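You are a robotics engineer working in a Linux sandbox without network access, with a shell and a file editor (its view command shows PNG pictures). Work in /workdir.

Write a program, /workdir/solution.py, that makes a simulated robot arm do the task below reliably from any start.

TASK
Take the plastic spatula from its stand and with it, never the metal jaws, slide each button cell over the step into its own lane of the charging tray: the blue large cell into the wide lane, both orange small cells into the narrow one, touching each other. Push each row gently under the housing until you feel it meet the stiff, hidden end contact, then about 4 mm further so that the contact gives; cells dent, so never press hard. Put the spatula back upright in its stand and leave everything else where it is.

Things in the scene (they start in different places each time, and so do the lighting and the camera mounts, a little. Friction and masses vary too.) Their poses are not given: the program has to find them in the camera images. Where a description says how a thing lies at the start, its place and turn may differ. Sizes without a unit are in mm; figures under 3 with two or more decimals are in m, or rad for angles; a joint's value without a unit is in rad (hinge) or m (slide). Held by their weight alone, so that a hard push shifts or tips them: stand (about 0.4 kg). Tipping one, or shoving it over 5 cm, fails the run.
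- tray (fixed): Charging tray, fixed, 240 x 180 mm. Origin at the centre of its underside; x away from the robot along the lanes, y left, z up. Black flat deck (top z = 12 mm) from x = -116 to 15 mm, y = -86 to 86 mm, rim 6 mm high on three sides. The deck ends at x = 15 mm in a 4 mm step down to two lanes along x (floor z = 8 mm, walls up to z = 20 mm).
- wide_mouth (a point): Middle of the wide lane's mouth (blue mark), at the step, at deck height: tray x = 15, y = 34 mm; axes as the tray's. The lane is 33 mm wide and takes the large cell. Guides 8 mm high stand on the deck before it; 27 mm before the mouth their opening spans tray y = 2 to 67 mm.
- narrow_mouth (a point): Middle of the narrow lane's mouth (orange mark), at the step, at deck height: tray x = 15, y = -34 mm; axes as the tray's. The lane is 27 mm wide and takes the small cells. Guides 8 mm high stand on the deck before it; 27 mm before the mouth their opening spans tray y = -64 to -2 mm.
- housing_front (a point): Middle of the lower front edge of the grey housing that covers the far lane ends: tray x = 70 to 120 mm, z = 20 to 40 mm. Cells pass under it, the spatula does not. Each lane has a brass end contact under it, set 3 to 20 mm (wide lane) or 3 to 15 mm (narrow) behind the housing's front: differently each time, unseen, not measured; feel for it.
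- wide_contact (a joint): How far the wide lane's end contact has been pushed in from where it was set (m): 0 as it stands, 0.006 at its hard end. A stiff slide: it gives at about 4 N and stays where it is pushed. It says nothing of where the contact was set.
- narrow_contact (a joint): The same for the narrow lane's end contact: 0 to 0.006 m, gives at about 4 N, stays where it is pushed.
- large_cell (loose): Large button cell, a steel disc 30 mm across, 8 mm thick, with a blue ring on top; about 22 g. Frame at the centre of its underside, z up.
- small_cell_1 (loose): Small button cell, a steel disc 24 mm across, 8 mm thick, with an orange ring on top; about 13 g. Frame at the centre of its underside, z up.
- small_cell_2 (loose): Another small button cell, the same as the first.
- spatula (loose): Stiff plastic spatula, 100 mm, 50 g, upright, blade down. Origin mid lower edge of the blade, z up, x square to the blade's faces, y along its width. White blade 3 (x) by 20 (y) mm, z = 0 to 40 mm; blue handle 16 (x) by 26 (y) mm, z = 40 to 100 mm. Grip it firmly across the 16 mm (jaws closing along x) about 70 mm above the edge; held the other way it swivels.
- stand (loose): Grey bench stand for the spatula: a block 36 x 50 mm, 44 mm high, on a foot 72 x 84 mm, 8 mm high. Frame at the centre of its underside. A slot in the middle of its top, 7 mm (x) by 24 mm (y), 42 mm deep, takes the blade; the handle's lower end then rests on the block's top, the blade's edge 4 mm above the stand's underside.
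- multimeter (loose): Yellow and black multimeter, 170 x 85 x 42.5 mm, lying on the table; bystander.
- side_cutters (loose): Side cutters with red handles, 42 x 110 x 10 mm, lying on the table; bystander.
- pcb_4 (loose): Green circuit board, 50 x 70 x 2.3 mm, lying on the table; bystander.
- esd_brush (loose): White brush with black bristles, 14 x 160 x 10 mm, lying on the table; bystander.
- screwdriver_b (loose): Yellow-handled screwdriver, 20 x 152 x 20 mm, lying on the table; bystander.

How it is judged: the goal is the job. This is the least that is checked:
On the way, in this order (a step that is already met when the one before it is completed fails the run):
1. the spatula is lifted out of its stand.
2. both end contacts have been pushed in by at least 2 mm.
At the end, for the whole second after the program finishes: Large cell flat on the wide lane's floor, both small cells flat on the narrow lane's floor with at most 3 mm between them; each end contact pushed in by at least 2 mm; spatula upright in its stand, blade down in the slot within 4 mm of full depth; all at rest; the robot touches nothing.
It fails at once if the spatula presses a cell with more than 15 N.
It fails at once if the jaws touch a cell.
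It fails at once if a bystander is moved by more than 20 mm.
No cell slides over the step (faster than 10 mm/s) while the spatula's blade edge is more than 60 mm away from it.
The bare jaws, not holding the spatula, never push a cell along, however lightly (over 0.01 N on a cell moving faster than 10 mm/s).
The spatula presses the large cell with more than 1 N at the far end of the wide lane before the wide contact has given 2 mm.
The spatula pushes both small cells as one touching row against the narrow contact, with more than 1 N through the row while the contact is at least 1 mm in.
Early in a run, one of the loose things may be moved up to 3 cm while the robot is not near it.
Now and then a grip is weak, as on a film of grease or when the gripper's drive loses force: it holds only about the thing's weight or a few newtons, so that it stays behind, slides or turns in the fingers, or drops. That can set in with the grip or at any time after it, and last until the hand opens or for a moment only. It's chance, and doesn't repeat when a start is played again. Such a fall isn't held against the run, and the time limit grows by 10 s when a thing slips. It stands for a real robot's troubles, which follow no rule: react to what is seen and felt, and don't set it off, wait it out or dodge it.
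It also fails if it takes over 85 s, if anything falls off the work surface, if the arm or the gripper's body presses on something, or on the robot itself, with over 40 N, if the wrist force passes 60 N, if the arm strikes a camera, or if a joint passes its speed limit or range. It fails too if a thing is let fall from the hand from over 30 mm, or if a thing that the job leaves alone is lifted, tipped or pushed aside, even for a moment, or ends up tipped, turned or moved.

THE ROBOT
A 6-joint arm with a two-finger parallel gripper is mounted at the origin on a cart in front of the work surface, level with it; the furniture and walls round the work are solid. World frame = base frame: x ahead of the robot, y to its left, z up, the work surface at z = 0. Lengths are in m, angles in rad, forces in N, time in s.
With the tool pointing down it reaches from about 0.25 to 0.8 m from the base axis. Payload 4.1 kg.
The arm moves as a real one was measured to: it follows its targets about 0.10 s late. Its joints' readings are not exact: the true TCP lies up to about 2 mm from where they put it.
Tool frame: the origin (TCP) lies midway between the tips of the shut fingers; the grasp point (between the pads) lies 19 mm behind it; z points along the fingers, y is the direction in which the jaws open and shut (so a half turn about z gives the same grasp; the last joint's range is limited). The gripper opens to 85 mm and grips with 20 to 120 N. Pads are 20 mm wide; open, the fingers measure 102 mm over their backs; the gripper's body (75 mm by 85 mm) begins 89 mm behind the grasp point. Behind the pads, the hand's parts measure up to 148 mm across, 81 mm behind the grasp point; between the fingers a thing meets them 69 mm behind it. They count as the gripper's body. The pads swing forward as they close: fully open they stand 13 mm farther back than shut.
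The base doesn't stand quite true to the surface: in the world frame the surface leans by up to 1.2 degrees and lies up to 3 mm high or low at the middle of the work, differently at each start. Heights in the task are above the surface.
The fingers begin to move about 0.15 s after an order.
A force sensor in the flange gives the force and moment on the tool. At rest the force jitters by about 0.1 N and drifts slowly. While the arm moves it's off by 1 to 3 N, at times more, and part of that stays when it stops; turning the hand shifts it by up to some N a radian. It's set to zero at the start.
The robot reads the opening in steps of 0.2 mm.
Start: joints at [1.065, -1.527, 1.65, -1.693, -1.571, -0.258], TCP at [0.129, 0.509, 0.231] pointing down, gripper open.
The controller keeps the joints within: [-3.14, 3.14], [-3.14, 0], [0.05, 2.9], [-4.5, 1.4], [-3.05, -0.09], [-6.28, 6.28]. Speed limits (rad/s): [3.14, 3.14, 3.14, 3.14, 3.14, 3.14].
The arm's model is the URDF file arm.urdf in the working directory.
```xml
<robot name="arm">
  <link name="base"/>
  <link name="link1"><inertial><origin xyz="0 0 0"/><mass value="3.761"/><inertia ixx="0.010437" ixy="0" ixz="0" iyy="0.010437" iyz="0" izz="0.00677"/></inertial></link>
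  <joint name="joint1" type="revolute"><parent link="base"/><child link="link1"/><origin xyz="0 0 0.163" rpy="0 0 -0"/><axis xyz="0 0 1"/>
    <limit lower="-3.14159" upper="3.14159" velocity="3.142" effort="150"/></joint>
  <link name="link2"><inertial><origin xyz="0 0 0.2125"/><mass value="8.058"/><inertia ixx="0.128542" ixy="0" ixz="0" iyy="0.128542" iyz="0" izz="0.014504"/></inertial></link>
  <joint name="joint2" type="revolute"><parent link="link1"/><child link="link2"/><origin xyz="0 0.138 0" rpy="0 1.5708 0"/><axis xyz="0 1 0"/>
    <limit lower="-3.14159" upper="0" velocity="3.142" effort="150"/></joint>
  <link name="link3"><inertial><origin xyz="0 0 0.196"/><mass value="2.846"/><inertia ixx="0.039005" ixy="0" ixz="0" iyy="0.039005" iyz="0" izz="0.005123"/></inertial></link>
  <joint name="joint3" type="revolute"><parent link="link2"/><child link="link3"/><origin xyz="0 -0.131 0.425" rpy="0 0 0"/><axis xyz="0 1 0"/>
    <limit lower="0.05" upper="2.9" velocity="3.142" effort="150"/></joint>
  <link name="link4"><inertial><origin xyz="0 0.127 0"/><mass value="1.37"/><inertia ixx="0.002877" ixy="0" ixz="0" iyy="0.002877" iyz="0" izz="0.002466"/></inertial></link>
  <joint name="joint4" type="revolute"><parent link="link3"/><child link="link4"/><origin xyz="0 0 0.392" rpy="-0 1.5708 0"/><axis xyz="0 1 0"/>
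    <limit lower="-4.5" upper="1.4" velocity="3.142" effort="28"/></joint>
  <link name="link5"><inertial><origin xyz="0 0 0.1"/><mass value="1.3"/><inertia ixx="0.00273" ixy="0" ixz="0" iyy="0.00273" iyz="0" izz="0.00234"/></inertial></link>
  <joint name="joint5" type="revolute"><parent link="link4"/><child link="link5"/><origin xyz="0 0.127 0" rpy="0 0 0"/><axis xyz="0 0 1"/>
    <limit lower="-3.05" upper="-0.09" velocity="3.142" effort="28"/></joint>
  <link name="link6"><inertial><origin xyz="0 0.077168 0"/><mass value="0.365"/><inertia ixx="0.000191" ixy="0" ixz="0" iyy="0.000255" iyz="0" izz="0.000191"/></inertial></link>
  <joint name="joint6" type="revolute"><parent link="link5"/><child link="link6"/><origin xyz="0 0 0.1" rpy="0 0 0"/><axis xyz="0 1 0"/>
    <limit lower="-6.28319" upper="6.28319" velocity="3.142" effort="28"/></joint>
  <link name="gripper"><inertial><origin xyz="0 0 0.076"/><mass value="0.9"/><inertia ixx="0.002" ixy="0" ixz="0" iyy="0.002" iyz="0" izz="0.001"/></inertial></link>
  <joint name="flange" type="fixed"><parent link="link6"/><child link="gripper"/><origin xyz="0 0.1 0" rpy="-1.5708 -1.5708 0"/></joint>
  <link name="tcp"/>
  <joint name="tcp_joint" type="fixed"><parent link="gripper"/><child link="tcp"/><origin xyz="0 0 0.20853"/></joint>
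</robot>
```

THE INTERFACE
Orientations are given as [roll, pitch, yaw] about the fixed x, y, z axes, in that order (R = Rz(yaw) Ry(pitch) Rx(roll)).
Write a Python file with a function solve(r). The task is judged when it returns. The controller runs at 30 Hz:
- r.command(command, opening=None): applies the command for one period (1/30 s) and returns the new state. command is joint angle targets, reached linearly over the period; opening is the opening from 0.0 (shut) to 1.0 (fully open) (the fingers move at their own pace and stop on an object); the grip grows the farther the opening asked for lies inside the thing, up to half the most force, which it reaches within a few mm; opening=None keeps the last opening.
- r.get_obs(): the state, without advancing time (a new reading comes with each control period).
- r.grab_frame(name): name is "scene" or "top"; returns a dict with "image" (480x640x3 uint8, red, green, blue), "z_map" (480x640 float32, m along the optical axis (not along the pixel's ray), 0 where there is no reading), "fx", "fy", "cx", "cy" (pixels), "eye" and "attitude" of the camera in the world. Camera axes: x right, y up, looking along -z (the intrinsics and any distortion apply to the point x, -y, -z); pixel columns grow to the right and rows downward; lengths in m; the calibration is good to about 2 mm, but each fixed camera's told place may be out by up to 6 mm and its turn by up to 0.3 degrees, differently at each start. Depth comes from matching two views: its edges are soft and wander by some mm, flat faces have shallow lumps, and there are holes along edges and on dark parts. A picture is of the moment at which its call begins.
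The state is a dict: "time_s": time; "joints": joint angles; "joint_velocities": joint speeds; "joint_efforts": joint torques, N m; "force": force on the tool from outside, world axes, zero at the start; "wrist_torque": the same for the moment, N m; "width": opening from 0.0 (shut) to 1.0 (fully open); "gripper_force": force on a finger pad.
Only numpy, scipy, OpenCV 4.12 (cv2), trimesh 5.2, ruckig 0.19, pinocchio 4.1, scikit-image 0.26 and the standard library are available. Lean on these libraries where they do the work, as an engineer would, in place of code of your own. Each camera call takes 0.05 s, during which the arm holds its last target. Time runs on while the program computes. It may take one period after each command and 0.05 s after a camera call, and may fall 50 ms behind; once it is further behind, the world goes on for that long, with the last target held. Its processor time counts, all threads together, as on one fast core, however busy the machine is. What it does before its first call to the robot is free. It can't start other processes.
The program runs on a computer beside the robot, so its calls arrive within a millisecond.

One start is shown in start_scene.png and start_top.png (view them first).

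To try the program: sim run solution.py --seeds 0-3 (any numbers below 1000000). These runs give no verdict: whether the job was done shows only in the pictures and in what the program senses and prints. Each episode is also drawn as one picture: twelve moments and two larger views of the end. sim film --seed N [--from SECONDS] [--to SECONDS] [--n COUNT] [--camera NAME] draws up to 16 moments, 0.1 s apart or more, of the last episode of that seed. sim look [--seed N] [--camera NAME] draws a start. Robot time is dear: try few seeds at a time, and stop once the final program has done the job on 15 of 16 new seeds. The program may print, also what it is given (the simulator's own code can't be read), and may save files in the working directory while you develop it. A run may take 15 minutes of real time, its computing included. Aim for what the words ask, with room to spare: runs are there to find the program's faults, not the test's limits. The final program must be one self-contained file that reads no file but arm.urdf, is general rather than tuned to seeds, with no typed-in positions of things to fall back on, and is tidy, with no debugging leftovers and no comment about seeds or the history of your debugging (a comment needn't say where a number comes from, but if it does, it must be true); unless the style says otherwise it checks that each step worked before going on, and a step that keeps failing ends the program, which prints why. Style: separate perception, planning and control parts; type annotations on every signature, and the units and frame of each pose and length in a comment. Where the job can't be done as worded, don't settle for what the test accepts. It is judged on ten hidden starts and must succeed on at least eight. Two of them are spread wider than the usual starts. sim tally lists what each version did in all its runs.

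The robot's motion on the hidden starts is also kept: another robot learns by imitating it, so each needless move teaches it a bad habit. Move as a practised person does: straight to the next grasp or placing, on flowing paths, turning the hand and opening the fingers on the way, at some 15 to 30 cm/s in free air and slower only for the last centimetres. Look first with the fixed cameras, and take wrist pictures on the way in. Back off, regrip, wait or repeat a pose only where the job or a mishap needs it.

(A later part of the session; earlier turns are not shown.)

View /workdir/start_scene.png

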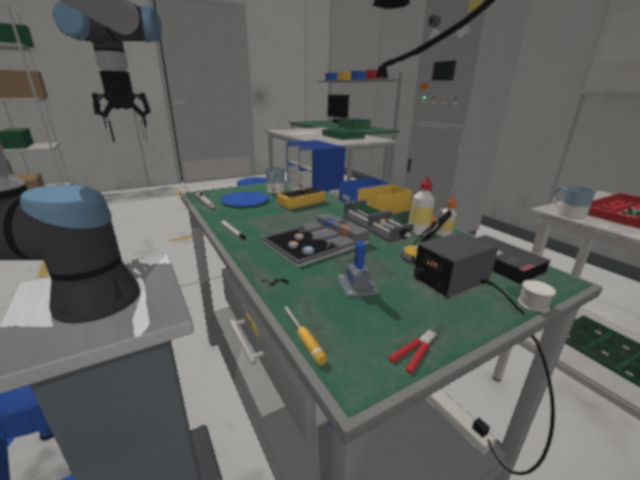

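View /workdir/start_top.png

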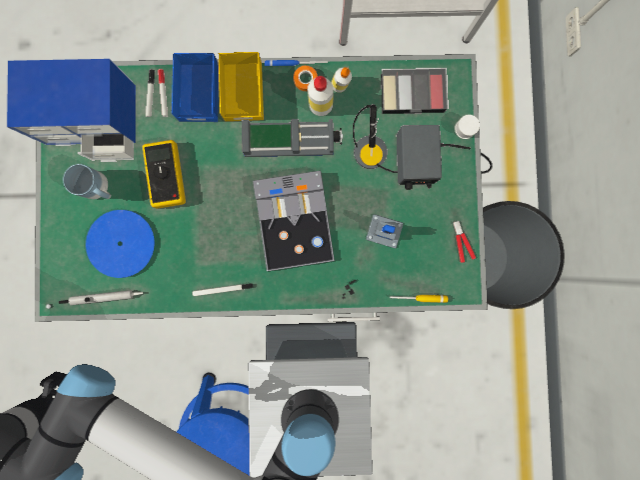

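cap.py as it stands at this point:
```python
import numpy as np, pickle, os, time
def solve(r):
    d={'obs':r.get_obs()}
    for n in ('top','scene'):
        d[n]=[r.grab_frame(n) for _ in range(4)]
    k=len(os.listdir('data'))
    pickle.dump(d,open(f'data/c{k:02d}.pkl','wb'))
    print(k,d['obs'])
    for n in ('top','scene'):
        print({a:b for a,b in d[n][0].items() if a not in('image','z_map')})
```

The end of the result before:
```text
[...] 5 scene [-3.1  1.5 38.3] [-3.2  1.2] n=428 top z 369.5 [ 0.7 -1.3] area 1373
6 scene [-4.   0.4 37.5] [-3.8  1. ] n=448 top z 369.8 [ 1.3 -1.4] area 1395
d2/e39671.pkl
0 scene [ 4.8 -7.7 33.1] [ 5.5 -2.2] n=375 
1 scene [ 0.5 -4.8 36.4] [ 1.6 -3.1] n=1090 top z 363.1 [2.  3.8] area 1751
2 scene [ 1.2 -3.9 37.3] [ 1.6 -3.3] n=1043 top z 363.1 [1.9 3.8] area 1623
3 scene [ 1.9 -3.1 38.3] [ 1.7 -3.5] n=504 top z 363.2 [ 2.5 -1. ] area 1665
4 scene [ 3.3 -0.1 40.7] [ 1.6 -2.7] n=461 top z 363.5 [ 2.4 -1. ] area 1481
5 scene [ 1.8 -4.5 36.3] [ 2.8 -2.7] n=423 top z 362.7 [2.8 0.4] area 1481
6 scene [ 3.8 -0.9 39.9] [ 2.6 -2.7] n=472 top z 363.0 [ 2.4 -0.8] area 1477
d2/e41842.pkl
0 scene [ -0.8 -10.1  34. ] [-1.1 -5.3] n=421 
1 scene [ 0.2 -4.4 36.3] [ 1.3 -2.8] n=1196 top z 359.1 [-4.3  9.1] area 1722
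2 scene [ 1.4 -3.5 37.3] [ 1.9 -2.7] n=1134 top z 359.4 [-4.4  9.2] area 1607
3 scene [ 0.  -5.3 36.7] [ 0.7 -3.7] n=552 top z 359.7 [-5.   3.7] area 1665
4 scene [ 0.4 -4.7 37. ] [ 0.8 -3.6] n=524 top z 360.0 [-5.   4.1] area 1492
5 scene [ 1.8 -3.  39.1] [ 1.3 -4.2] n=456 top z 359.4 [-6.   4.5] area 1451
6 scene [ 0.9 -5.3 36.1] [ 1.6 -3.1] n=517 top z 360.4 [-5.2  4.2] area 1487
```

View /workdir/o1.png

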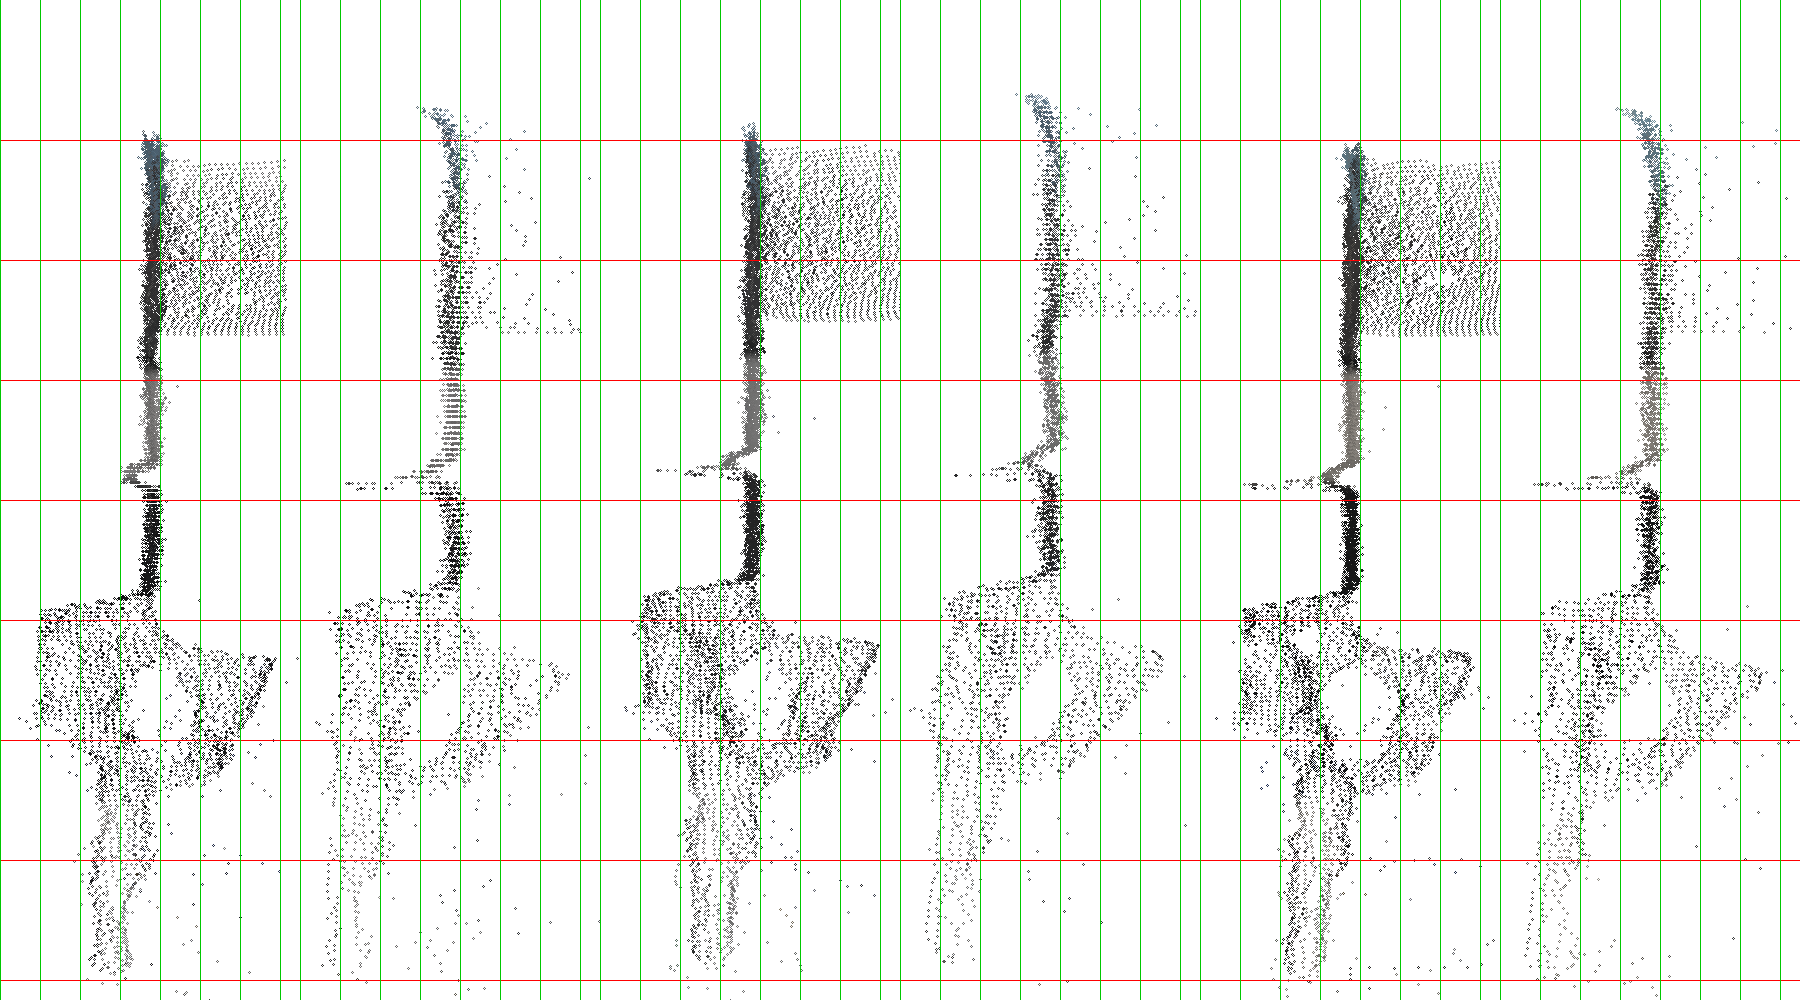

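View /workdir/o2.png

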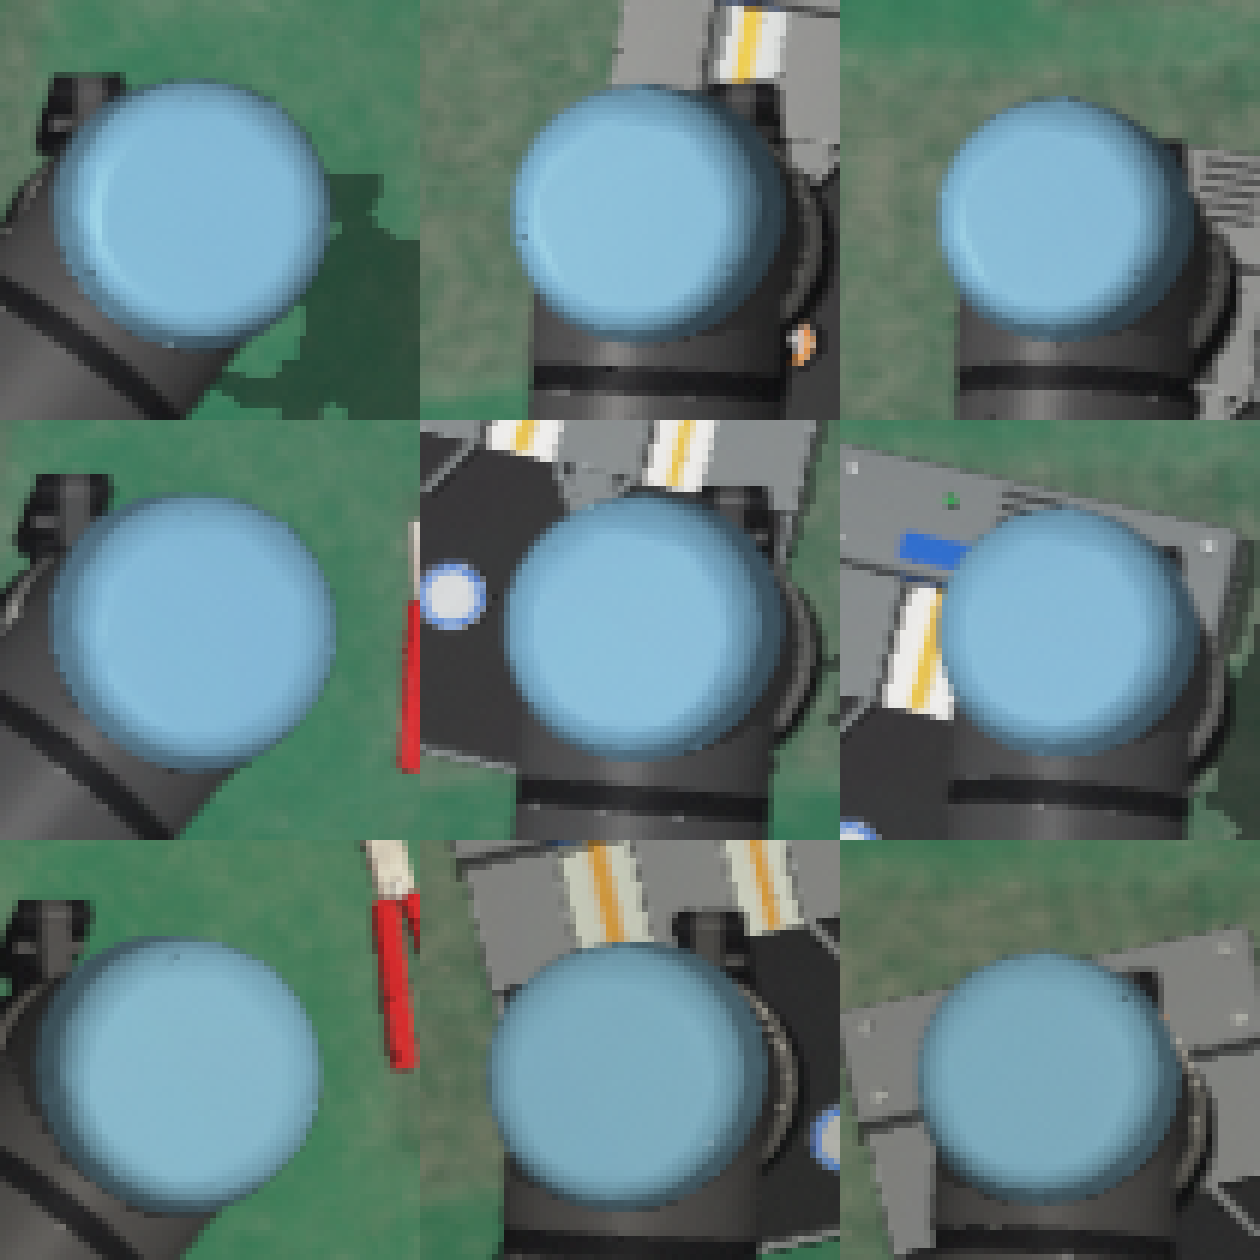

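```bash
cd /workdir; mkdir -p src; cat > src/a_head.py <<'E'
"""Slide three button cells into a charging tray with a spatula, and put the spatula back.

Lengths are in mm, angles in rad, forces in N and times in s, except at the robot's own interface (m).
Frames:
  world    the robot's base frame.
  surface  z = 0 on the work surface, x and y along the world's. Each camera has its own copy, which the
           program shifts until the camera and the arm agree.
  tray, stand, spatula   as in the task.
A planar pose is (x mm, y mm, yaw rad).
"""
from __future__ import annotations

import itertools
from collections import deque
from dataclasses import dataclass
from typing import Any, Callable

import cv2
import numpy as np
import pinocchio as pin
from scipy import ndimage
from scipy.optimize import least_squares
from scipy.spatial.transform import Rotation

Array = np.ndarray
cv2.setNumThreads(1)

# ---------------------------------------------------------------------------------------------------------
# Shapes of the things
# ---------------------------------------------------------------------------------------------------------

# Tray frame, mm.
DECK_Z, DECK_BACK_X, DECK_HALF_Y = 12.0, -116.0, 86.0
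STEP_X, FLOOR_Z, WALL_Z, RIM_Z = 15.0, 8.0, 20.0, 18.0
HOUSING_X, HOUSING_Z = 70.0, 40.0
GUIDE_TIP_X = -12.0
MARK_X = 80.0  # the coloured marks on top of the housing
CELL_HEIGHT = 8.0

# Stand frame, mm.
FOOT_HALF, FOOT_Z = np.array([36.0, 42.0]), 8.0
BLOCK_HALF, BLOCK_Z = np.array([18.0, 25.0]), 44.0
SEATED_Z = 4.0  # the blade's edge when the spatula stands in the slot

# Spatula frame, mm.
BLADE_HALF, BLADE_LENGTH = np.array([1.5, 10.0]), 40.0
HANDLE_HALF, SPATULA_LENGTH = np.array([8.0, 13.0]), 100.0
GRIP_Z = 70.0

# Tool frame, mm, measured back from the TCP.
GRASP_BACK, SENSOR_BACK = 19.0, 208.5
WRIST_RADIUS, WRIST_BANDS = 38.0, ((172.0, 198.0), (225.0, 255.0))  # where the wrist is a plain cylinder
FULL_OPENING = 85.0


@dataclass(frozen=True)
class Lane:
    """A lane and the cells that belong in it. Tray frame, mm."""

    name: str
    y: float
    width: float
    guide_y: tuple[float, float]  # opening between the guides' tips
    contact_x: tuple[float, float]  # span in which the end contact may have been set
    cell_radius: float
    cell_count: int


WIDE = Lane("wide", 34.0, 33.0, (2.0, 67.0), (73.0, 90.0), 15.0, 1)
NARROW = Lane("narrow", -34.0, 27.0, (-64.0, -2.0), (73.0, 85.0), 12.0, 2)
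LANES = (WIDE, NARROW)


@dataclass(frozen=True, eq=False)
class Cell:
    lane: Lane  # the lane it belongs in
    xy: Array  # centre; tray frame, mm


class Failure(Exception):
    """The job cannot go on."""


def unit(angle: Array | float) -> Array:
    """Planar unit vectors at the given angles (rad)."""
    return np.stack([np.cos(angle), np.sin(angle)], axis=-1)


def from_local(pose: Array, points: Array) -> Array:
    """Points (..., 2 or 3; mm) given in the frame at a planar pose, in the frame that the pose is given in."""
    out = np.array(points, dtype=float)
    out[..., :2] = pose[:2] + out[..., :1] * unit(pose[2]) + out[..., 1:2] * unit(pose[2] + np.pi / 2)
    return out


def to_local(pose: Array, points: Array) -> Array:
    """The inverse of from_local (mm)."""
    out = np.array(points, dtype=float)
    offset = out[..., :2] - pose[:2]
    out[..., 0], out[..., 1] = offset @ unit(pose[2]), offset @ unit(pose[2] + np.pi / 2)
    return out


def nearest_half_turn(yaw: float, reference: float) -> float:
    """The yaw (rad), give or take half turns, that lies nearest the reference."""
    return reference + (yaw - reference + np.pi / 2) % np.pi - np.pi / 2


def box_distance(points: Array, half: Array) -> Array:
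    """Signed distance (mm) of points, given in a box's own frame, from the box with these half sizes."""
    beyond = np.abs(points) - half
    return np.linalg.norm(np.maximum(beyond, 0.0), axis=-1) + np.minimum(beyond.max(axis=-1), 0.0)

E
cat > src/b_perc.py <<'E'

# ---------------------------------------------------------------------------------------------------------
# Perception
# ---------------------------------------------------------------------------------------------------------

class View:
    """One picture, with its geometry in the surface frame (mm)."""

    def __init__(self, frame: dict[str, Any], rotation: Array, eye: Array) -> None:
        """rotation, eye (mm): the optical frame (x right, y down, z ahead) in the surface frame."""
        self.image: Array = frame["image"]
        self.depth: Array = frame["z_map"] * 1000.0
        self.eye = eye
        intrinsics = np.array([[frame["fx"], 0.0, frame["cx"]], [0.0, frame["fy"], frame["cy"]], [0.0, 0.0, 1.0]])
        self._to_pixel = intrinsics @ rotation.T
        self._to_ray = np.linalg.inv(self._to_pixel)

    def project(self, points: Array) -> Array:
        """Pixels (column, row) of surface-frame points (mm)."""
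        scaled = (points - self.eye) @ self._to_pixel.T
        return scaled[..., :2] / scaled[..., 2:]

    def rays(self, columns: Array, rows: Array) -> Array:
        """Surface-frame directions through pixels, per unit of depth."""
        return np.stack([columns, rows, np.ones_like(columns)], axis=-1) @ self._to_ray.T

    def lift(self, columns: Array, rows: Array) -> Array:
        """Surface-frame points (mm) that whole pixels show; the eye itself where there is no reading."""
        return self.eye + self.rays(columns, rows) * self.depth[rows, columns][..., None]

    def at_height(self, pixel: Array, z: float) -> Array:
        """The surface-frame point (mm) at height z that a pixel (column, row) looks at."""
        ray = self.rays(pixel[0], pixel[1])
        return self.eye + ray * (z - self.eye[2]) / ray[2]

    def colours(self, points: Array) -> Array:
        """RGB where a grid (n, m, 3) of surface-frame points (mm) appears."""
        pixels = self.project(points).astype(np.float32)
        return cv2.remap(self.image, pixels, None, cv2.INTER_LINEAR).astype(np.float32)

    def cloud(self, centre: Array, half: tuple[float, float, float]) -> tuple[Array, Array]:
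        """Points (surface frame, mm) seen within an upright box, and their RGB."""
        corners = self.project(centre + np.array(list(itertools.product((-1, 1), repeat=3))) * half)
        size = self.depth.shape[::-1]
        low, high = (np.clip(bound, 0, size).astype(int) for bound in (corners.min(axis=0), corners.max(axis=0) + 1))
        rows, columns = np.mgrid[low[1]:high[1], low[0]:high[0]].reshape(2, -1)
        points = self.lift(columns, rows)
        inside = np.all(np.abs(points - centre) < half, axis=1)
        return points[inside], self.image[rows[inside], columns[inside]].astype(np.float32)


class Camera:
    """A fixed camera, levelled on the work surface in its first picture."""

    def __init__(self, frame: dict[str, Any]) -> None:
        rotation = Rotation.from_euler("xyz", frame["attitude"]).as_matrix() * [1.0, -1.0, -1.0]
        eye = np.asarray(frame["eye"]) * 1000.0  # world frame, mm
        self.slope, height = fit_surface(View(frame, rotation, eye))
        level = surface_rotation(self.slope).T
        self._rotation = level @ rotation
        self._eye = level @ (eye - [*WORK_MIDDLE, height]) + [*WORK_MIDDLE, 0.0]  # surface frame, mm

    def view(self, frame: dict[str, Any]) -> View:
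        return View(frame, self._rotation, self._eye)

    def shift(self, offset: Array) -> None:
        """Move all that the camera sees from now on by an offset (x, y; surface frame, mm)."""
        self._eye = self._eye + [*offset, 0.0]


WORK_MIDDLE = np.array([500.0, 0.0])  # about the middle of the arm's reach; world and surface frame, mm


def surface_rotation(slope: Array) -> Array:
    """The surface frame's axes in the world frame, for a surface with slopes dz/dx and dz/dy."""
    return Rotation.from_rotvec([slope[1], -slope[0], 0.0]).as_matrix()


def fit_surface(view: View) -> tuple[Array, float]:
    """Slopes (dz/dx, dz/dy) and height at WORK_MIDDLE (mm) of the work surface, for a view in the world frame."""
    rows, columns = np.mgrid[2:view.depth.shape[0]:4, 2:view.depth.shape[1]:4].reshape(2, -1)
    depth = cv2.medianBlur(view.depth, 5)[rows, columns]
    points = view.eye + view.rays(columns, rows) * depth[:, None] - [*WORK_MIDDLE, 0.0]
    points = points[np.all(np.abs(points) < [220.0, 450.0, 30.0], axis=1)]
    if len(points) < 300:
        raise Failure("the work surface is not in view")
    design = np.column_stack([points[:, :2], np.ones(len(points))])
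    plane = np.array([0.0, 0.0, np.median(points[:, 2])])
    for tolerance in (12.0, 8.0, 6.0, 4.0, 3.0, 3.0, 2.5, 2.5):
        near = np.abs(points[:, 2] - design @ plane) < tolerance
        plane = np.linalg.lstsq(design[near], points[near, 2], rcond=None)[0]
    return plane[:2], float(plane[2])


def is_blue(rgb: Array) -> Array:
    red, green, blue = np.moveaxis(rgb.astype(np.float32), -1, 0)
    return (blue > 1.7 * red + 5.0) & (blue > 1.3 * green)


def is_orange(rgb: Array) -> Array:
    red, green, blue = np.moveaxis(rgb.astype(np.float32), -1, 0)
    return (red > 2.0 * blue + 10.0) & (red > 1.25 * green)


def find_patches(view: View, mask: Array, z: float, area: tuple[float, float]) -> list[Array]:
    """Centres (surface frame, mm) of the mask's patches that reach height z and have an area (mm^2) in range."""
    count, labels, stats, centres = cv2.connectedComponentsWithStats(mask.astype(np.uint8))
    pixel_size = np.linalg.norm(view.at_height(centres[0] + [1.0, 0.0], z) - view.at_height(centres[0], z))
    found = []
    for label in range(1, count):
        left, top, width, height, pixels = stats[label]
        if area[0] < pixels * pixel_size ** 2 < area[1]:
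            rows, columns = np.nonzero(labels[top:top + height, left:left + width] == label)
            heights = view.lift(columns + left, rows + top)[:, 2]
            heights = heights[heights < view.eye[2] - 1.0]
            if len(heights) and abs(np.percentile(heights, 75) - z) < 14.0:
                found.append(view.at_height(centres[label], z)[:2])
    return found


def edge_samples(start: tuple[float, float], end: tuple[float, float], z: float) -> Array:
    """Rows (x, y, z, normal x, normal y; mm) along an edge that is brighter on its left, where the normal points."""
    along = np.subtract(end, start)
    length = np.linalg.norm(along)
    points = np.linspace(start, end, int(length / 3.0) + 1)
    return np.column_stack([points, np.tile([z, -along[1] / length, along[0] / length], (len(points), 1))])


def edge_steps(view: View, pose: Array, edges: Array, offsets: Array) -> Array:
    """Rise of the blue channel over 3 mm across each model edge, at offsets (mm) from where a planar pose puts it."""
    normals = np.column_stack([edges[:, 3:], np.zeros(len(edges))])[:, None]
    points = edges[:, None, :3] + offsets[:, None] * normals
    ahead, behind = (view.colours(from_local(pose, points + side * normals))[..., 2] for side in (1.5, -1.5))
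    return ahead - behind


def fit_edges(view: View, pose: Array, edges: Array) -> tuple[Array, float]:
    """Refine a planar pose (surface frame) on a model's edges. Also returns the share of them that is seen."""
    jacobian = np.column_stack([edges[:, 3:], edges[:, 0] * edges[:, 4] - edges[:, 1] * edges[:, 3]])
    for reach in (7.0, 4.0, 3.0, 3.0):
        offsets = np.arange(-reach, reach + 0.1, 0.25)
        steps = edge_steps(view, pose, edges, offsets)
        strength = steps.max(axis=1)
        peak = np.maximum(steps - 0.6 * strength[:, None], 0.0) + 1e-9
        errors = peak @ offsets / peak.sum(axis=1)
        change = np.zeros(3)
        for _ in range(4):
            weights = (strength > 8.0) / np.hypot(1.0, (errors - jacobian @ change) / (reach / 4.0))
            change = np.linalg.lstsq(jacobian * weights[:, None], errors * weights, rcond=None)[0]
        pose = np.append(from_local(pose, change[:2]), pose[2] + change[2])
    return pose, float(np.mean((strength > 8.0) & (np.abs(errors) < 1.5)))


def tray_edges() -> Array:
    """The black deck's outline and the dark stripe along each lane's floor. Tray frame, mm."""
    z = (DECK_Z + RIM_Z) / 2.0
    edges = [
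        edge_samples((DECK_BACK_X + 5, DECK_HALF_Y), (GUIDE_TIP_X, DECK_HALF_Y), z),
        edge_samples((GUIDE_TIP_X, -DECK_HALF_Y), (DECK_BACK_X + 5, -DECK_HALF_Y), z),
        edge_samples((DECK_BACK_X, 5 - DECK_HALF_Y), (DECK_BACK_X, DECK_HALF_Y - 5), z),
        edge_samples((STEP_X, DECK_HALF_Y - 4), (STEP_X, 62.0), WALL_Z),
        edge_samples((STEP_X, -60.0), (STEP_X, 4 - DECK_HALF_Y), WALL_Z),
    ]
    for lane in LANES:
        edges += [
            edge_samples((STEP_X, lane.y + 10), (STEP_X, lane.y + 5), DECK_Z),
            edge_samples((STEP_X, lane.y - 5), (STEP_X, lane.y - 10), DECK_Z),
            edge_samples((STEP_X + 6, lane.y + 3), (HOUSING_X - 6, lane.y + 3), FLOOR_Z),
            edge_samples((HOUSING_X - 6, lane.y - 3), (STEP_X + 6, lane.y - 3), FLOOR_Z),
        ]
    return np.vstack(edges)


def foot_edges() -> Array:
    """The outline of the stand's pale foot. Stand frame, mm."""
    corners = [tuple(FOOT_HALF * signs) for signs in ((1, 1), (-1, 1), (-1, -1), (1, -1))]
    return np.vstack([edge_samples(corners[i - 1], corners[i], FOOT_Z)[1:-1] for i in range(4)])


TRAY_EDGES, FOOT_EDGES = tray_edges(), foot_edges()


def find_tray(top: View) -> Array:
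    """Planar pose of the tray (surface frame), from the two marks on its housing and then from its edges."""
    marks = [find_patches(top, colour(top.image), HOUSING_Z, (120.0, 700.0)) for colour in (is_blue, is_orange)]
    fits = []
    for blue, orange in itertools.product(*marks):
        across = blue - orange
        if abs(np.linalg.norm(across) - (WIDE.y - NARROW.y)) < 8.0:
            yaw = np.arctan2(-across[0], across[1])
            fits.append(fit_edges(top, np.append((blue + orange) / 2.0 - MARK_X * unit(yaw), yaw), TRAY_EDGES))
    pose, seen = max(fits, key=lambda fit: fit[1], default=(None, 0.0))
    if seen < 0.5:
        raise Failure("the tray was not found")
    return pose


def fit_foot(top: View, centre: Array) -> tuple[Array, float]:
    """Planar pose (surface frame) of a stand near a centre (mm), and the share of its foot's outline that is seen."""
    poses = [np.append(centre, yaw) for yaw in np.radians(np.arange(-90.0, 90.0, 6.0))]
    offsets = np.arange(-3.0, 3.1, 1.5)
    scores = [np.minimum(edge_steps(top, pose, FOOT_EDGES, offsets).max(axis=1), 25.0).sum() for pose in poses]
    return fit_edges(top, poses[int(np.argmax(scores))], FOOT_EDGES)


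def find_stand(top: View) -> Array:
    """Planar pose of the stand (surface frame), from the blue handle that sticks out of it and then from its foot."""
    handles = find_patches(top, is_blue(top.image), SEATED_Z + SPATULA_LENGTH - 8.0, (200.0, 1200.0))
    pose, seen = max((fit_foot(top, handle) for handle in handles), key=lambda fit: fit[1], default=(None, 0.0))
    if seen < 0.5:
        raise Failure("the stand with the spatula was not found")
    return pose


def fit_block(scene: View, guess: Array) -> Array | None:
    """Planar pose (surface frame) of the stand within some cm of a guess, from the sides of its block."""
    points, _ = scene.cloud(np.array([*guess[:2], 27.0]), (70.0, 70.0, 11.0))
    points = points[:, :2]
    if len(points) < 100:
        return None
    shifts = np.mgrid[-40:41:5, -40:41:5].reshape(2, -1).T + guess[:2]
    sparse = points[::len(points) // 60]
    gaps = box_distance(to_local(np.array([0.0, 0.0, guess[2]]), sparse - shifts[:, None]), BLOCK_HALF)
    start = np.append(shifts[np.minimum(np.abs(gaps), 6.0).sum(axis=1).argmin()], guess[2])
    fit = least_squares(lambda pose: box_distance(to_local(pose, points), BLOCK_HALF), start,
                        loss="cauchy", x_scale=[1.0, 1.0, 0.03], xtol=1e-5, ftol=1e-4)
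    return fit.x if np.sum(np.abs(fit.fun) < 2.0) > 80 else None


def wrist_offset(scene: View, tcp: Array) -> Array | None:
    """How far (x, y; surface frame, mm) the camera sees the upright wrist from where the joints put it."""
    points, _ = scene.cloud(tcp + [0.0, 0.0, np.mean(WRIST_BANDS)], (55.0, 55.0, 50.0))
    points = points - tcp
    points = points[np.any([(points[:, 2] > low) & (points[:, 2] < high) for low, high in WRIST_BANDS], axis=0), :2]
    if len(points) < 100:
        return None
    fit = least_squares(lambda centre: np.linalg.norm(points - centre, axis=1) - WRIST_RADIUS, np.zeros(2),
                        loss="cauchy", ftol=1e-4)
    return fit.x if np.median(np.abs(fit.fun)) < 2.0 else None


def find_cells(top: View, tray: Array) -> list[Cell]:
    """The cells that are in plain sight on the deck or in the lanes, by the coloured rings round their pale tops."""
    step = 0.5
    grid = np.moveaxis(np.mgrid[DECK_BACK_X - 6:HOUSING_X + 18:step, -DECK_HALF_Y - 6:DECK_HALF_Y + 6:step], 0, -1)
    heights = np.where(grid[..., :1] < STEP_X + 8.0, DECK_Z, FLOOR_Z) + CELL_HEIGHT
    rgb = top.colours(from_local(tray, np.concatenate([grid, heights], axis=-1)))
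    warmth = (rgb[..., 0] - rgb[..., 2]) / np.percentile(rgb[::4, ::4].max(axis=-1), 97)
    warmth -= np.median(warmth[::4, ::4])
    cells = []
    for lane, sign in ((WIDE, -1.0), (NARROW, 1.0)):
        radius = np.hypot(*np.mgrid[-17:17.1:step, -17:17.1:step])
        ring, middle = np.abs(radius - (lane.cell_radius - 2.2)) < 1.5, radius < lane.cell_radius - 6.0
        tint = np.clip(sign * warmth, 0.0, 0.3).astype(np.float32)
        score = cv2.filter2D(tint, -1, ring / ring.sum() - middle / middle.sum())
        score[grid[..., 0] > HOUSING_X - 8.0] = 0.0
        for _ in range(lane.cell_count):
            best = np.unravel_index(score.argmax(), score.shape)
            if score[best] < 0.11:
                break
            distance = np.linalg.norm(grid - grid[best], axis=-1)
            weights = np.maximum(score - 0.7 * score[best], 0.0) * (distance < 5.0)
            cells.append(Cell(lane, np.tensordot(weights, grid, 2) / weights.sum()))
            score[distance < 1.6 * lane.cell_radius] = 0.0
    return cells

E
cat src/a_head.py src/b_perc.py > perc.py
cat > v.py <<'E'
import numpy as np, pickle, cv2,glob,time
from perc import *
import perc
np.set_printoptions(precision=1,suppress=True,linewidth=200)
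D=np.array([1,1,57.3]);ims=[]
for k in range(8):
    d=pickle.load(open(f'data/c{k:02d}.pkl','rb'))
    for j in (0,1):
        t0=time.time();ct=Camera(d['top'][j]);cs=Camera(d['scene'][j]);T=ct.view(d['top'][j]);S=cs.view(d['scene'][j]);t1=time.time()
        tr=find_tray(T);t2=time.time();st=find_stand(T);t3=time.time();b=fit_block(S,st);t4=time.time();ce=find_cells(T,tr);t5=time.time()
        print(k,tr*D,round(fit_edges(T,tr,TRAY_EDGES)[1],2),st*D,round(fit_edges(T,st,FOOT_EDGES)[1],2),(b-st)*D,[(c.lane.name[0],c.xy) for c in ce],np.diff([t0,t1,t2,t3,t4,t5])*1e3 if j else '')
    print('   slopes',np.degrees(ct.slope)*10,np.degrees(cs.slope)*10,'handle',[to_local(st,h) for h in find_patches(T,is_blue(T.image),96,(200,1200))])
    g=np.moveaxis(np.mgrid[125:-125:-.5,100:-100:-.5],0,-1); im=T.colours(from_local(tr,np.dstack([g,np.full(g.shape[:2],16)]))).astype(np.uint8)[...,::-1].copy()
    px=lambda p:(int((100-p[1])*2),int((125-p[0])*2))
    for e in TRAY_EDGES: cv2.circle(im,px(e),1,(0,0,255))
    for c in ce: cv2.circle(im,px(c.xy),int(c.lane.cell_radius*2),(0,255,0))
    for l in LANES:
        for s,gy in zip((-1,1),l.guide_y): cv2.line(im,px((15,l.y+s*l.width/2)),px((-12,gy)),(0,255,0))
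    g=np.moveaxis(np.mgrid[50:-50:-.5,100:-100:-.5],0,-1); im2=T.colours(from_local(st,np.dstack([g,np.full(g.shape[:2],8)]))).astype(np.uint8)[...,::-1].copy()
    for e in FOOT_EDGES: cv2.circle(im2,px(e[:2]+[75,0]),1,(0,0,255))
    ims.append(np.vstack([im,im2]))
cv2.imwrite('o1.png',np.vstack([np.hstack(ims[:4]),np.hstack(ims[4:])]))
E
OMP_NUM_THREADS=1 python v.py
```

View /workdir/o1.png

```text
0 [468.5 146.    1.9] 0.95 [ 431.3 -186.1   -9.6] 0.49 [ 0.3  4.4 -0.9] [('w', array([-53.6, -46.7])), ('n', array([-45.3,  49.8])), ('n', array([-62.7,  -4.3]))] 
0 [468.5 146.    1.9] 0.96 [ 431.4 -186.2   -9.8] 0.52 [0.8 4.7 0.2] [('w', array([-53.6, -46.7])), ('n', array([-45.3,  49.8])), ('n', array([-62.7,  -4.3]))] [10.4 13.5 11.3  4.1 42.2]
   slopes [9.9 1.1] [12.4  1.5] handle [array([0.3, 1.2])]
1 [498.7 137.4  11.3] 1.0 [ 446.8 -227.8   -1. ] 0.63 [  5.8 -10.   -0.4] [('w', array([-79.8, -45.7])), ('n', array([-53.4,  51.6])), ('n', array([-50.8,  -1. ]))] 
1 [498.7 137.4  11.3] 1.0 [ 447.  -227.8   -0.8] 0.5 [ 4.9 -9.8  0.8] [('w', array([-79.8, -45.8])), ('n', array([-53.3,  51.6])), ('n', array([-50.8,  -1. ]))] [ 9.5 12.  12.2  3.9 44.2]
   slopes [-9.8  1.3] [-8.8  1.1] handle [array([-0.4,  2. ])]
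2 [535.1 192.2 -12.6] 1.0 [ 489.1 -143.8    7.6] 0.88 [-3.  -2.8 -0.6] [('w', array([-51.4,  45.8])), ('n', array([-81.4, -46.6])), ('n', array([-58.3,   2.5]))] 
2 [535.1 192.1 -12.6] 1.0 [ 489.  -143.8    7.6] 0.86 [-2.2 -3.   1.7] [('w', array([-51.4,  45.8])), ('n', array([-81.4, -46.6])), ('n', array([-58.3,   2.5]))] [10.2 13.6 12.3  5.3 39.5]
   slopes [-0.3  6.6] [-2.1  9.1] handle [array([0.1, 1.4])]
3 [505.  107.  -10.6] 1.0 [ 455.4 -202.3   19.2] 0.78 [-7.6 -0.5 -0.1] [('w', array([-60.3,  46.8])), ('n', array([-73.1,  -5.9])), ('n', array([-48. , -42.7]))] 
3 [505.  107.  -10.6] 1.0 [ 455.4 -202.3   19.2] 0.79 [-7.9 -0.5  0.1] [('w', array([-60.3,  46.8])), ('n', array([-73.1,  -5.8])), ('n', array([-48. , -42.6]))] [ 9.6 13.3 11.8  5.6 40.9]
   slopes [3.  9.5] [ 2.9 10.3] handle [array([-0.5,  1.7])]
4 [536.5 174.3 -11. ] 1.0 [ 494.4 -131.3    5.8] 0.53 [ 3.3 -2.3  4.2] [('w', array([-65.3,  47.1])), ('n', array([-51.9,  -4.1])), ('n', array([-79.5, -46.6]))] 
4 [536.5 174.3 -11. ] 1.0 [ 494.3 -131.3    5.7] 0.55 [ 3.3 -2.2  3. ] [('w', array([-65.3,  47.1])), ('n', array([-51.9,  -4.1])), ('n', array([-79.5, -46.6]))] [ 8.7 12.  10.9  4.3 35.8]
   slopes [-9.2 -1.9] [-7.7 -2.7] handle [array([-0.6,  0.5])]
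5 [539.9 158.1  -5.7] 1.0 [ 464.3 -204.4   18. ] 0.55 [ 2.3 -0.8 -0. ] [('w', array([-65.6,  -5.6])), ('n', array([-48.2, -47.6])), ('n', array([-43.1,  47.3]))] 
5 [539.9 158.1  -5.7] 1.0 [ 464.4 -204.4   17.7] 0.51 [ 1.9 -0.2 -0.2] [('w', array([-65.5,  -5.6])), ('n', array([-48.2, -47.6])), ('n', array([-43.1,  47.3]))] [ 8.6 10.8 11.   4.5 35.3]
   slopes [-0.3 10. ] [-0.9  8.3] handle [array([-0.6,  1.5])]
6 [511.4 198.2  -3.2] 1.0 [470.8 -93.2 -12. ] 0.58 [ 1.   2.1 -2.4] [('w', array([-75.8, -43.5])), ('n', array([-78.3,  54. ])), ('n', array([-56.4,  -2.3]))] 
6 [511.4 198.2  -3.2] 1.0 [470.9 -93.2 -11.9] 0.56 [ 0.5  1.7 -0.7] [('w', array([-75.7, -43.5])), ('n', array([-78.3,  54. ])), ('n', array([-56.4,  -2.3]))] [ 9.  10.8 11.8  4.7 36. ]
   slopes [-6.6  0.7] [-7.   1.6] handle [array([0.1, 0.5])]
7 [491.4  92.4  -6.8] 0.99 [ 433.3 -316.2  -20.2] 0.56 [-3.3 -2.5 -0.1] [('w', array([-46.2,  42.8])), ('n', array([-79.5,   3.9])), ('n', array([-61.9, -50.4]))] 
7 [491.4  92.4  -6.9] 0.99 [ 433.3 -316.2  -20.2] 0.55 [-3.7 -2.4  0.5] [('w', array([-46.2,  42.8])), ('n', array([-79.5,   3.9])), ('n', array([-61.9, -50.4]))] [ 8.8 11.1 10.9  6.  37.5]
   slopes [8.8 9.7] [4.8 9.9] handle [array([0.1, 3.1])]
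```

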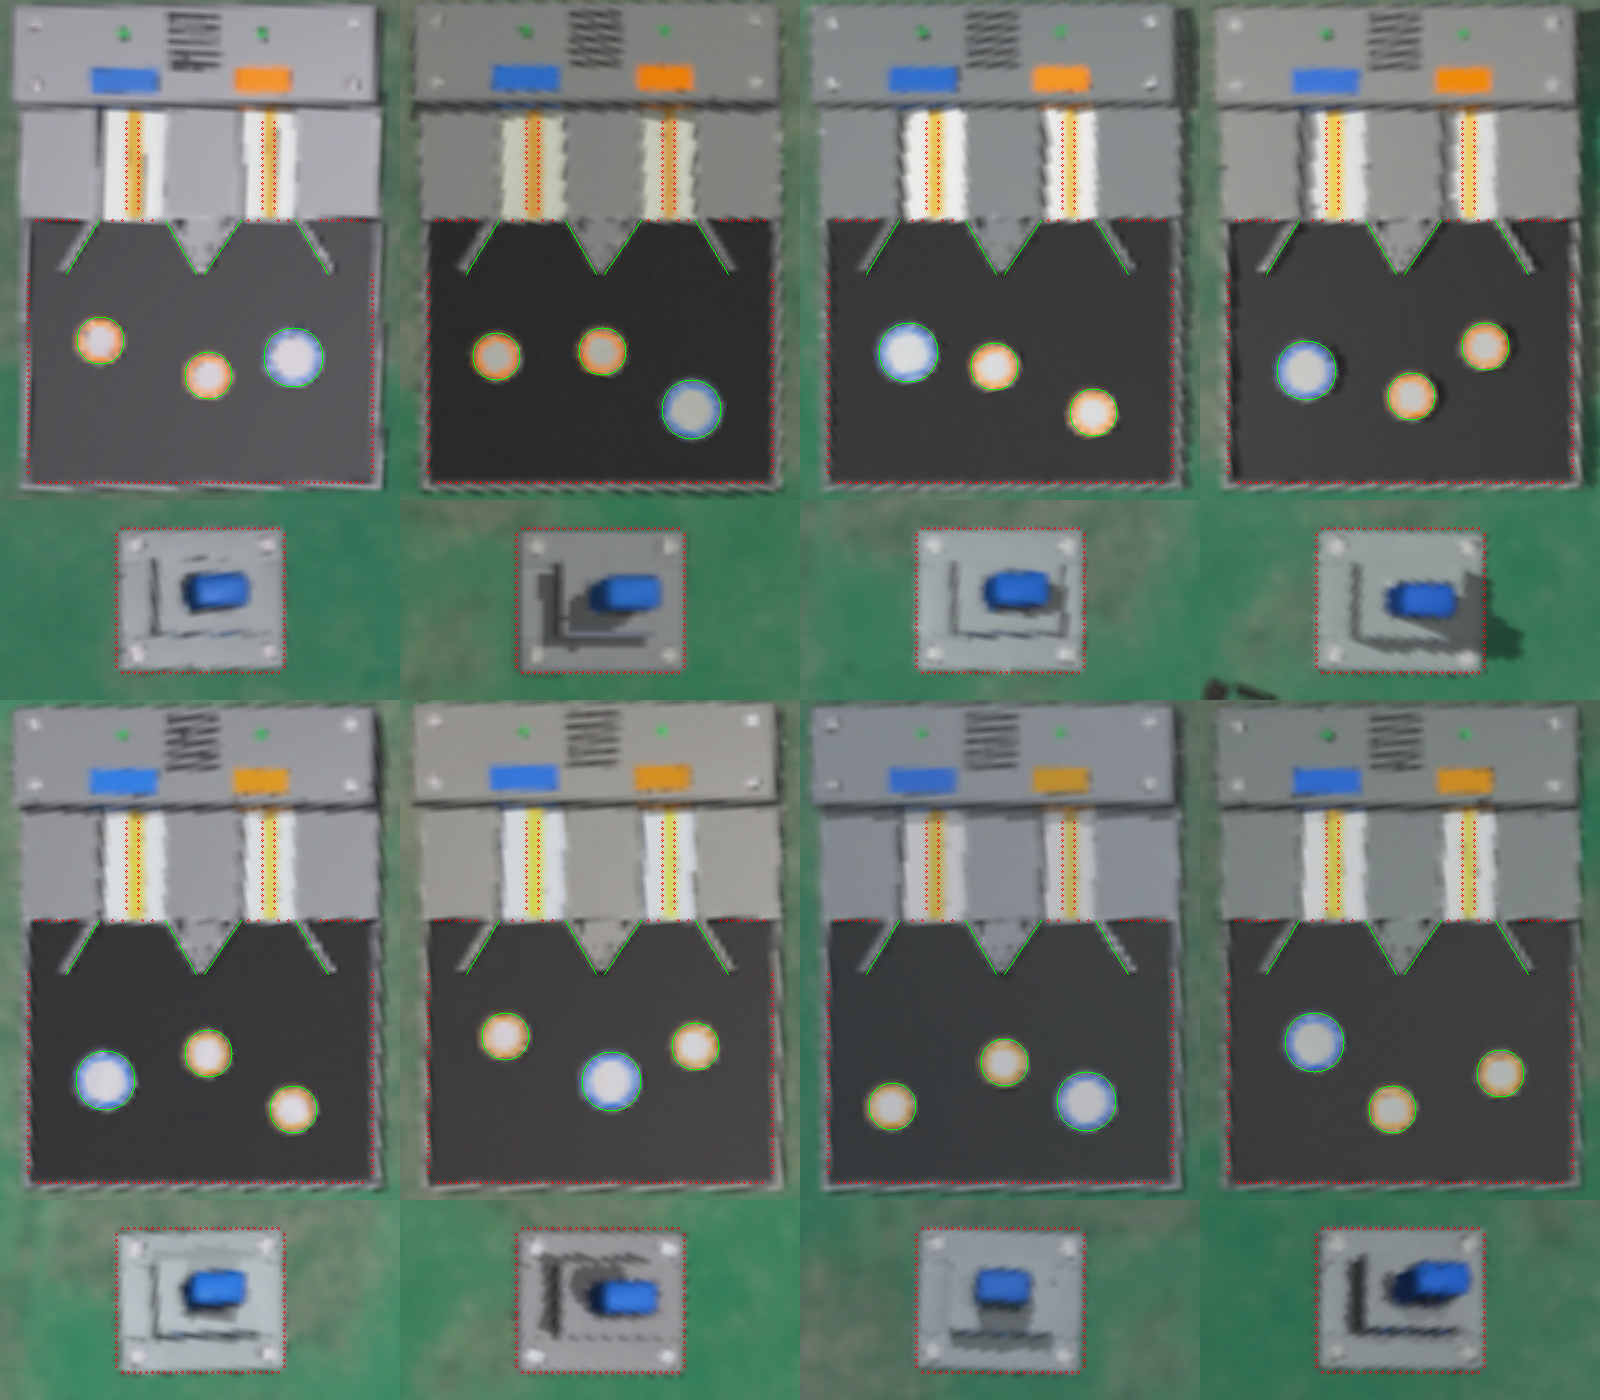

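```bash
cd /workdir; cat > v.py <<'E'
import numpy as np, pickle, cv2,glob,time
from perc import *
np.set_printoptions(precision=1,suppress=True,linewidth=200)
def res(T,pose,E):
    off=np.arange(-4,4.1,.25);s=edge_steps(T,pose,E,off);st=s.max(1);pk=np.maximum(s-.6*st[:,None],0)+1e-9;e=pk@off/pk.sum(1)
    key=np.r_[0,np.cumsum((np.abs(np.diff(E[:,3:],axis=0)).sum(1)>.1)|(np.linalg.norm(np.diff(E[:,:2],axis=0),axis=1)>6))]
    return np.array([np.median(e[key==k]) for k in np.unique(key)]),np.array([np.median(st[key==k]) for k in np.unique(key)]).astype(int)
for k in range(8):
    d=pickle.load(open(f'data/c{k:02d}.pkl','rb'))
    ct=Camera(d['top'][0]);T=ct.view(d['top'][0]);tr=find_tray(T);st=find_stand(T)
    print(k,*res(T,st,FOOT_EDGES),res(T,tr,TRAY_EDGES)[0], T.colours(from_local(tr,np.array([[[84,34,40],[84,-34,40]]]))).astype(int).tolist(),T.colours(from_local(st,np.array([[[0,0,104]]]))).astype(int).tolist())
    print([to_local(tr,m) for c in (is_blue,is_orange) for m in find_patches(T,c(T.image),40,(120,700))])
E
OMP_NUM_THREADS=1 python v.py
```

```text
0 [0.7 2.2 2.1 0.6] [53 45 60 51] [ 0.  -0.4  0.2  0.8  1.6 -0.3 -0.8  0.7  1.5 -0.1  0.2 -0.3  0.4] [[[68, 122, 209], [243, 146, 46]]] [[[70, 123, 211]]]
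[array([82. , 34.9]), array([481.4, -44.4]), array([436. , -53.6]), array([370.6, -51.8]), array([239.4, 244.8]), array([168.4, 156.4]), array([124.9, 174.4]), array([ 82.1, -33.3])]
1 [1.7 2.8 0.8 0.2] [41 37 29 38] [-0.1 -0.2 -0.1  0.1  0.3 -0.2 -0.2  0.7  0.7  0.   0.  -0.1  0. ] [[[45, 107, 195], [234, 127, 10]]] [[[49, 110, 196]]]
[array([82.3, 34. ]), array([229.2, 195.3]), array([ 82.3, -34. ])]
2 [0.9 0.6 1.1 1.2] [48 46 55 46] [ 0.1 -0.1  0.1  0.3  0.7  0.5  0.2  0.3  0.6 -0.1  0.5 -0.6 -0.1] [[[50, 111, 205], [243, 151, 36]]] [[[43, 104, 198]]]
[array([82.3, 33.9]), array([433.1,  17.5]), array([388. ,   3.8]), array([106.3, 152.5]), array([ 33.8, 134.1]), array([ 82.5, -34.5]), array([  7.2, 171.6])]
3 [1.7 0.9 0.8 1.2] [45 41 57 26] [-0.3 -0.6  0.  -0.7  0.4  0.3 -0.1  0.2  0.9  0.5  0.2 -0.4 -0.1] [[[64, 118, 213], [238, 139, 11]]] [[[43, 100, 197]]]
[array([81.6, 33.9]), array([453.1, 103. ]), array([ 81.9, -34. ])]
4 [2.1 2.  1.  0.8] [56 57 70 58] [-0.5 -0.9 -0.2 -0.2 -0.  -0.7 -1.   0.2  1.  -0.3 -0.5 -0.2 -0.2] [[[54, 125, 223], [219, 153, 38]]] [[[55, 128, 225]]]
[array([81. , 33.8]), array([405.2,  78.5]), array([414.8,  31.5]), array([118.4, 183.1]), array([ 26.6, 161.1]), array([ 81.3, -33.9])]
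5 [2.4 2.  0.6 0.9] [46 43 52 44] [-0.1 -0.1  0.2  0.5  0.8 -0.5  0.2  0.7  0.7 -0.5  0.3 -0.4 -0.2] [[[54, 118, 217], [213, 143, 35]]] [[[57, 120, 218]]]
[array([82.1, 33.6]), array([345.1, -16.5]), array([271.9, -22.9]), array([ 82.3, -34.1])]
6 [1.3 1.1 1.4 1.6] [52 41 55 45] [-0.5 -0.5  0.   0.   0.5 -0.9 -0.6  0.5  1.  -0.4 -0.4 -0.4 -0.1] [[[55, 106, 194], [188, 140, 48]]] [[[55, 107, 193]]]
[array([81.3, 33.4]), array([ 81.7, -34.3])]
7 [0.6 2.3 2.3 0.8] [44 45 50 40] [-0.4 -0.3  0.1  0.2  0.5  0.1 -0.6  0.6  1.  -0.1 -0.5 -0.   0. ] [[[47, 105, 202], [203, 139, 36]]] [[[42, 99, 196]]]
[array([81.6, 33.9]), array([454.4, 116.5]), array([177.8, 232.5]), array([ 81.2, 226.6]), array([ 81.7, -34.6])]
```

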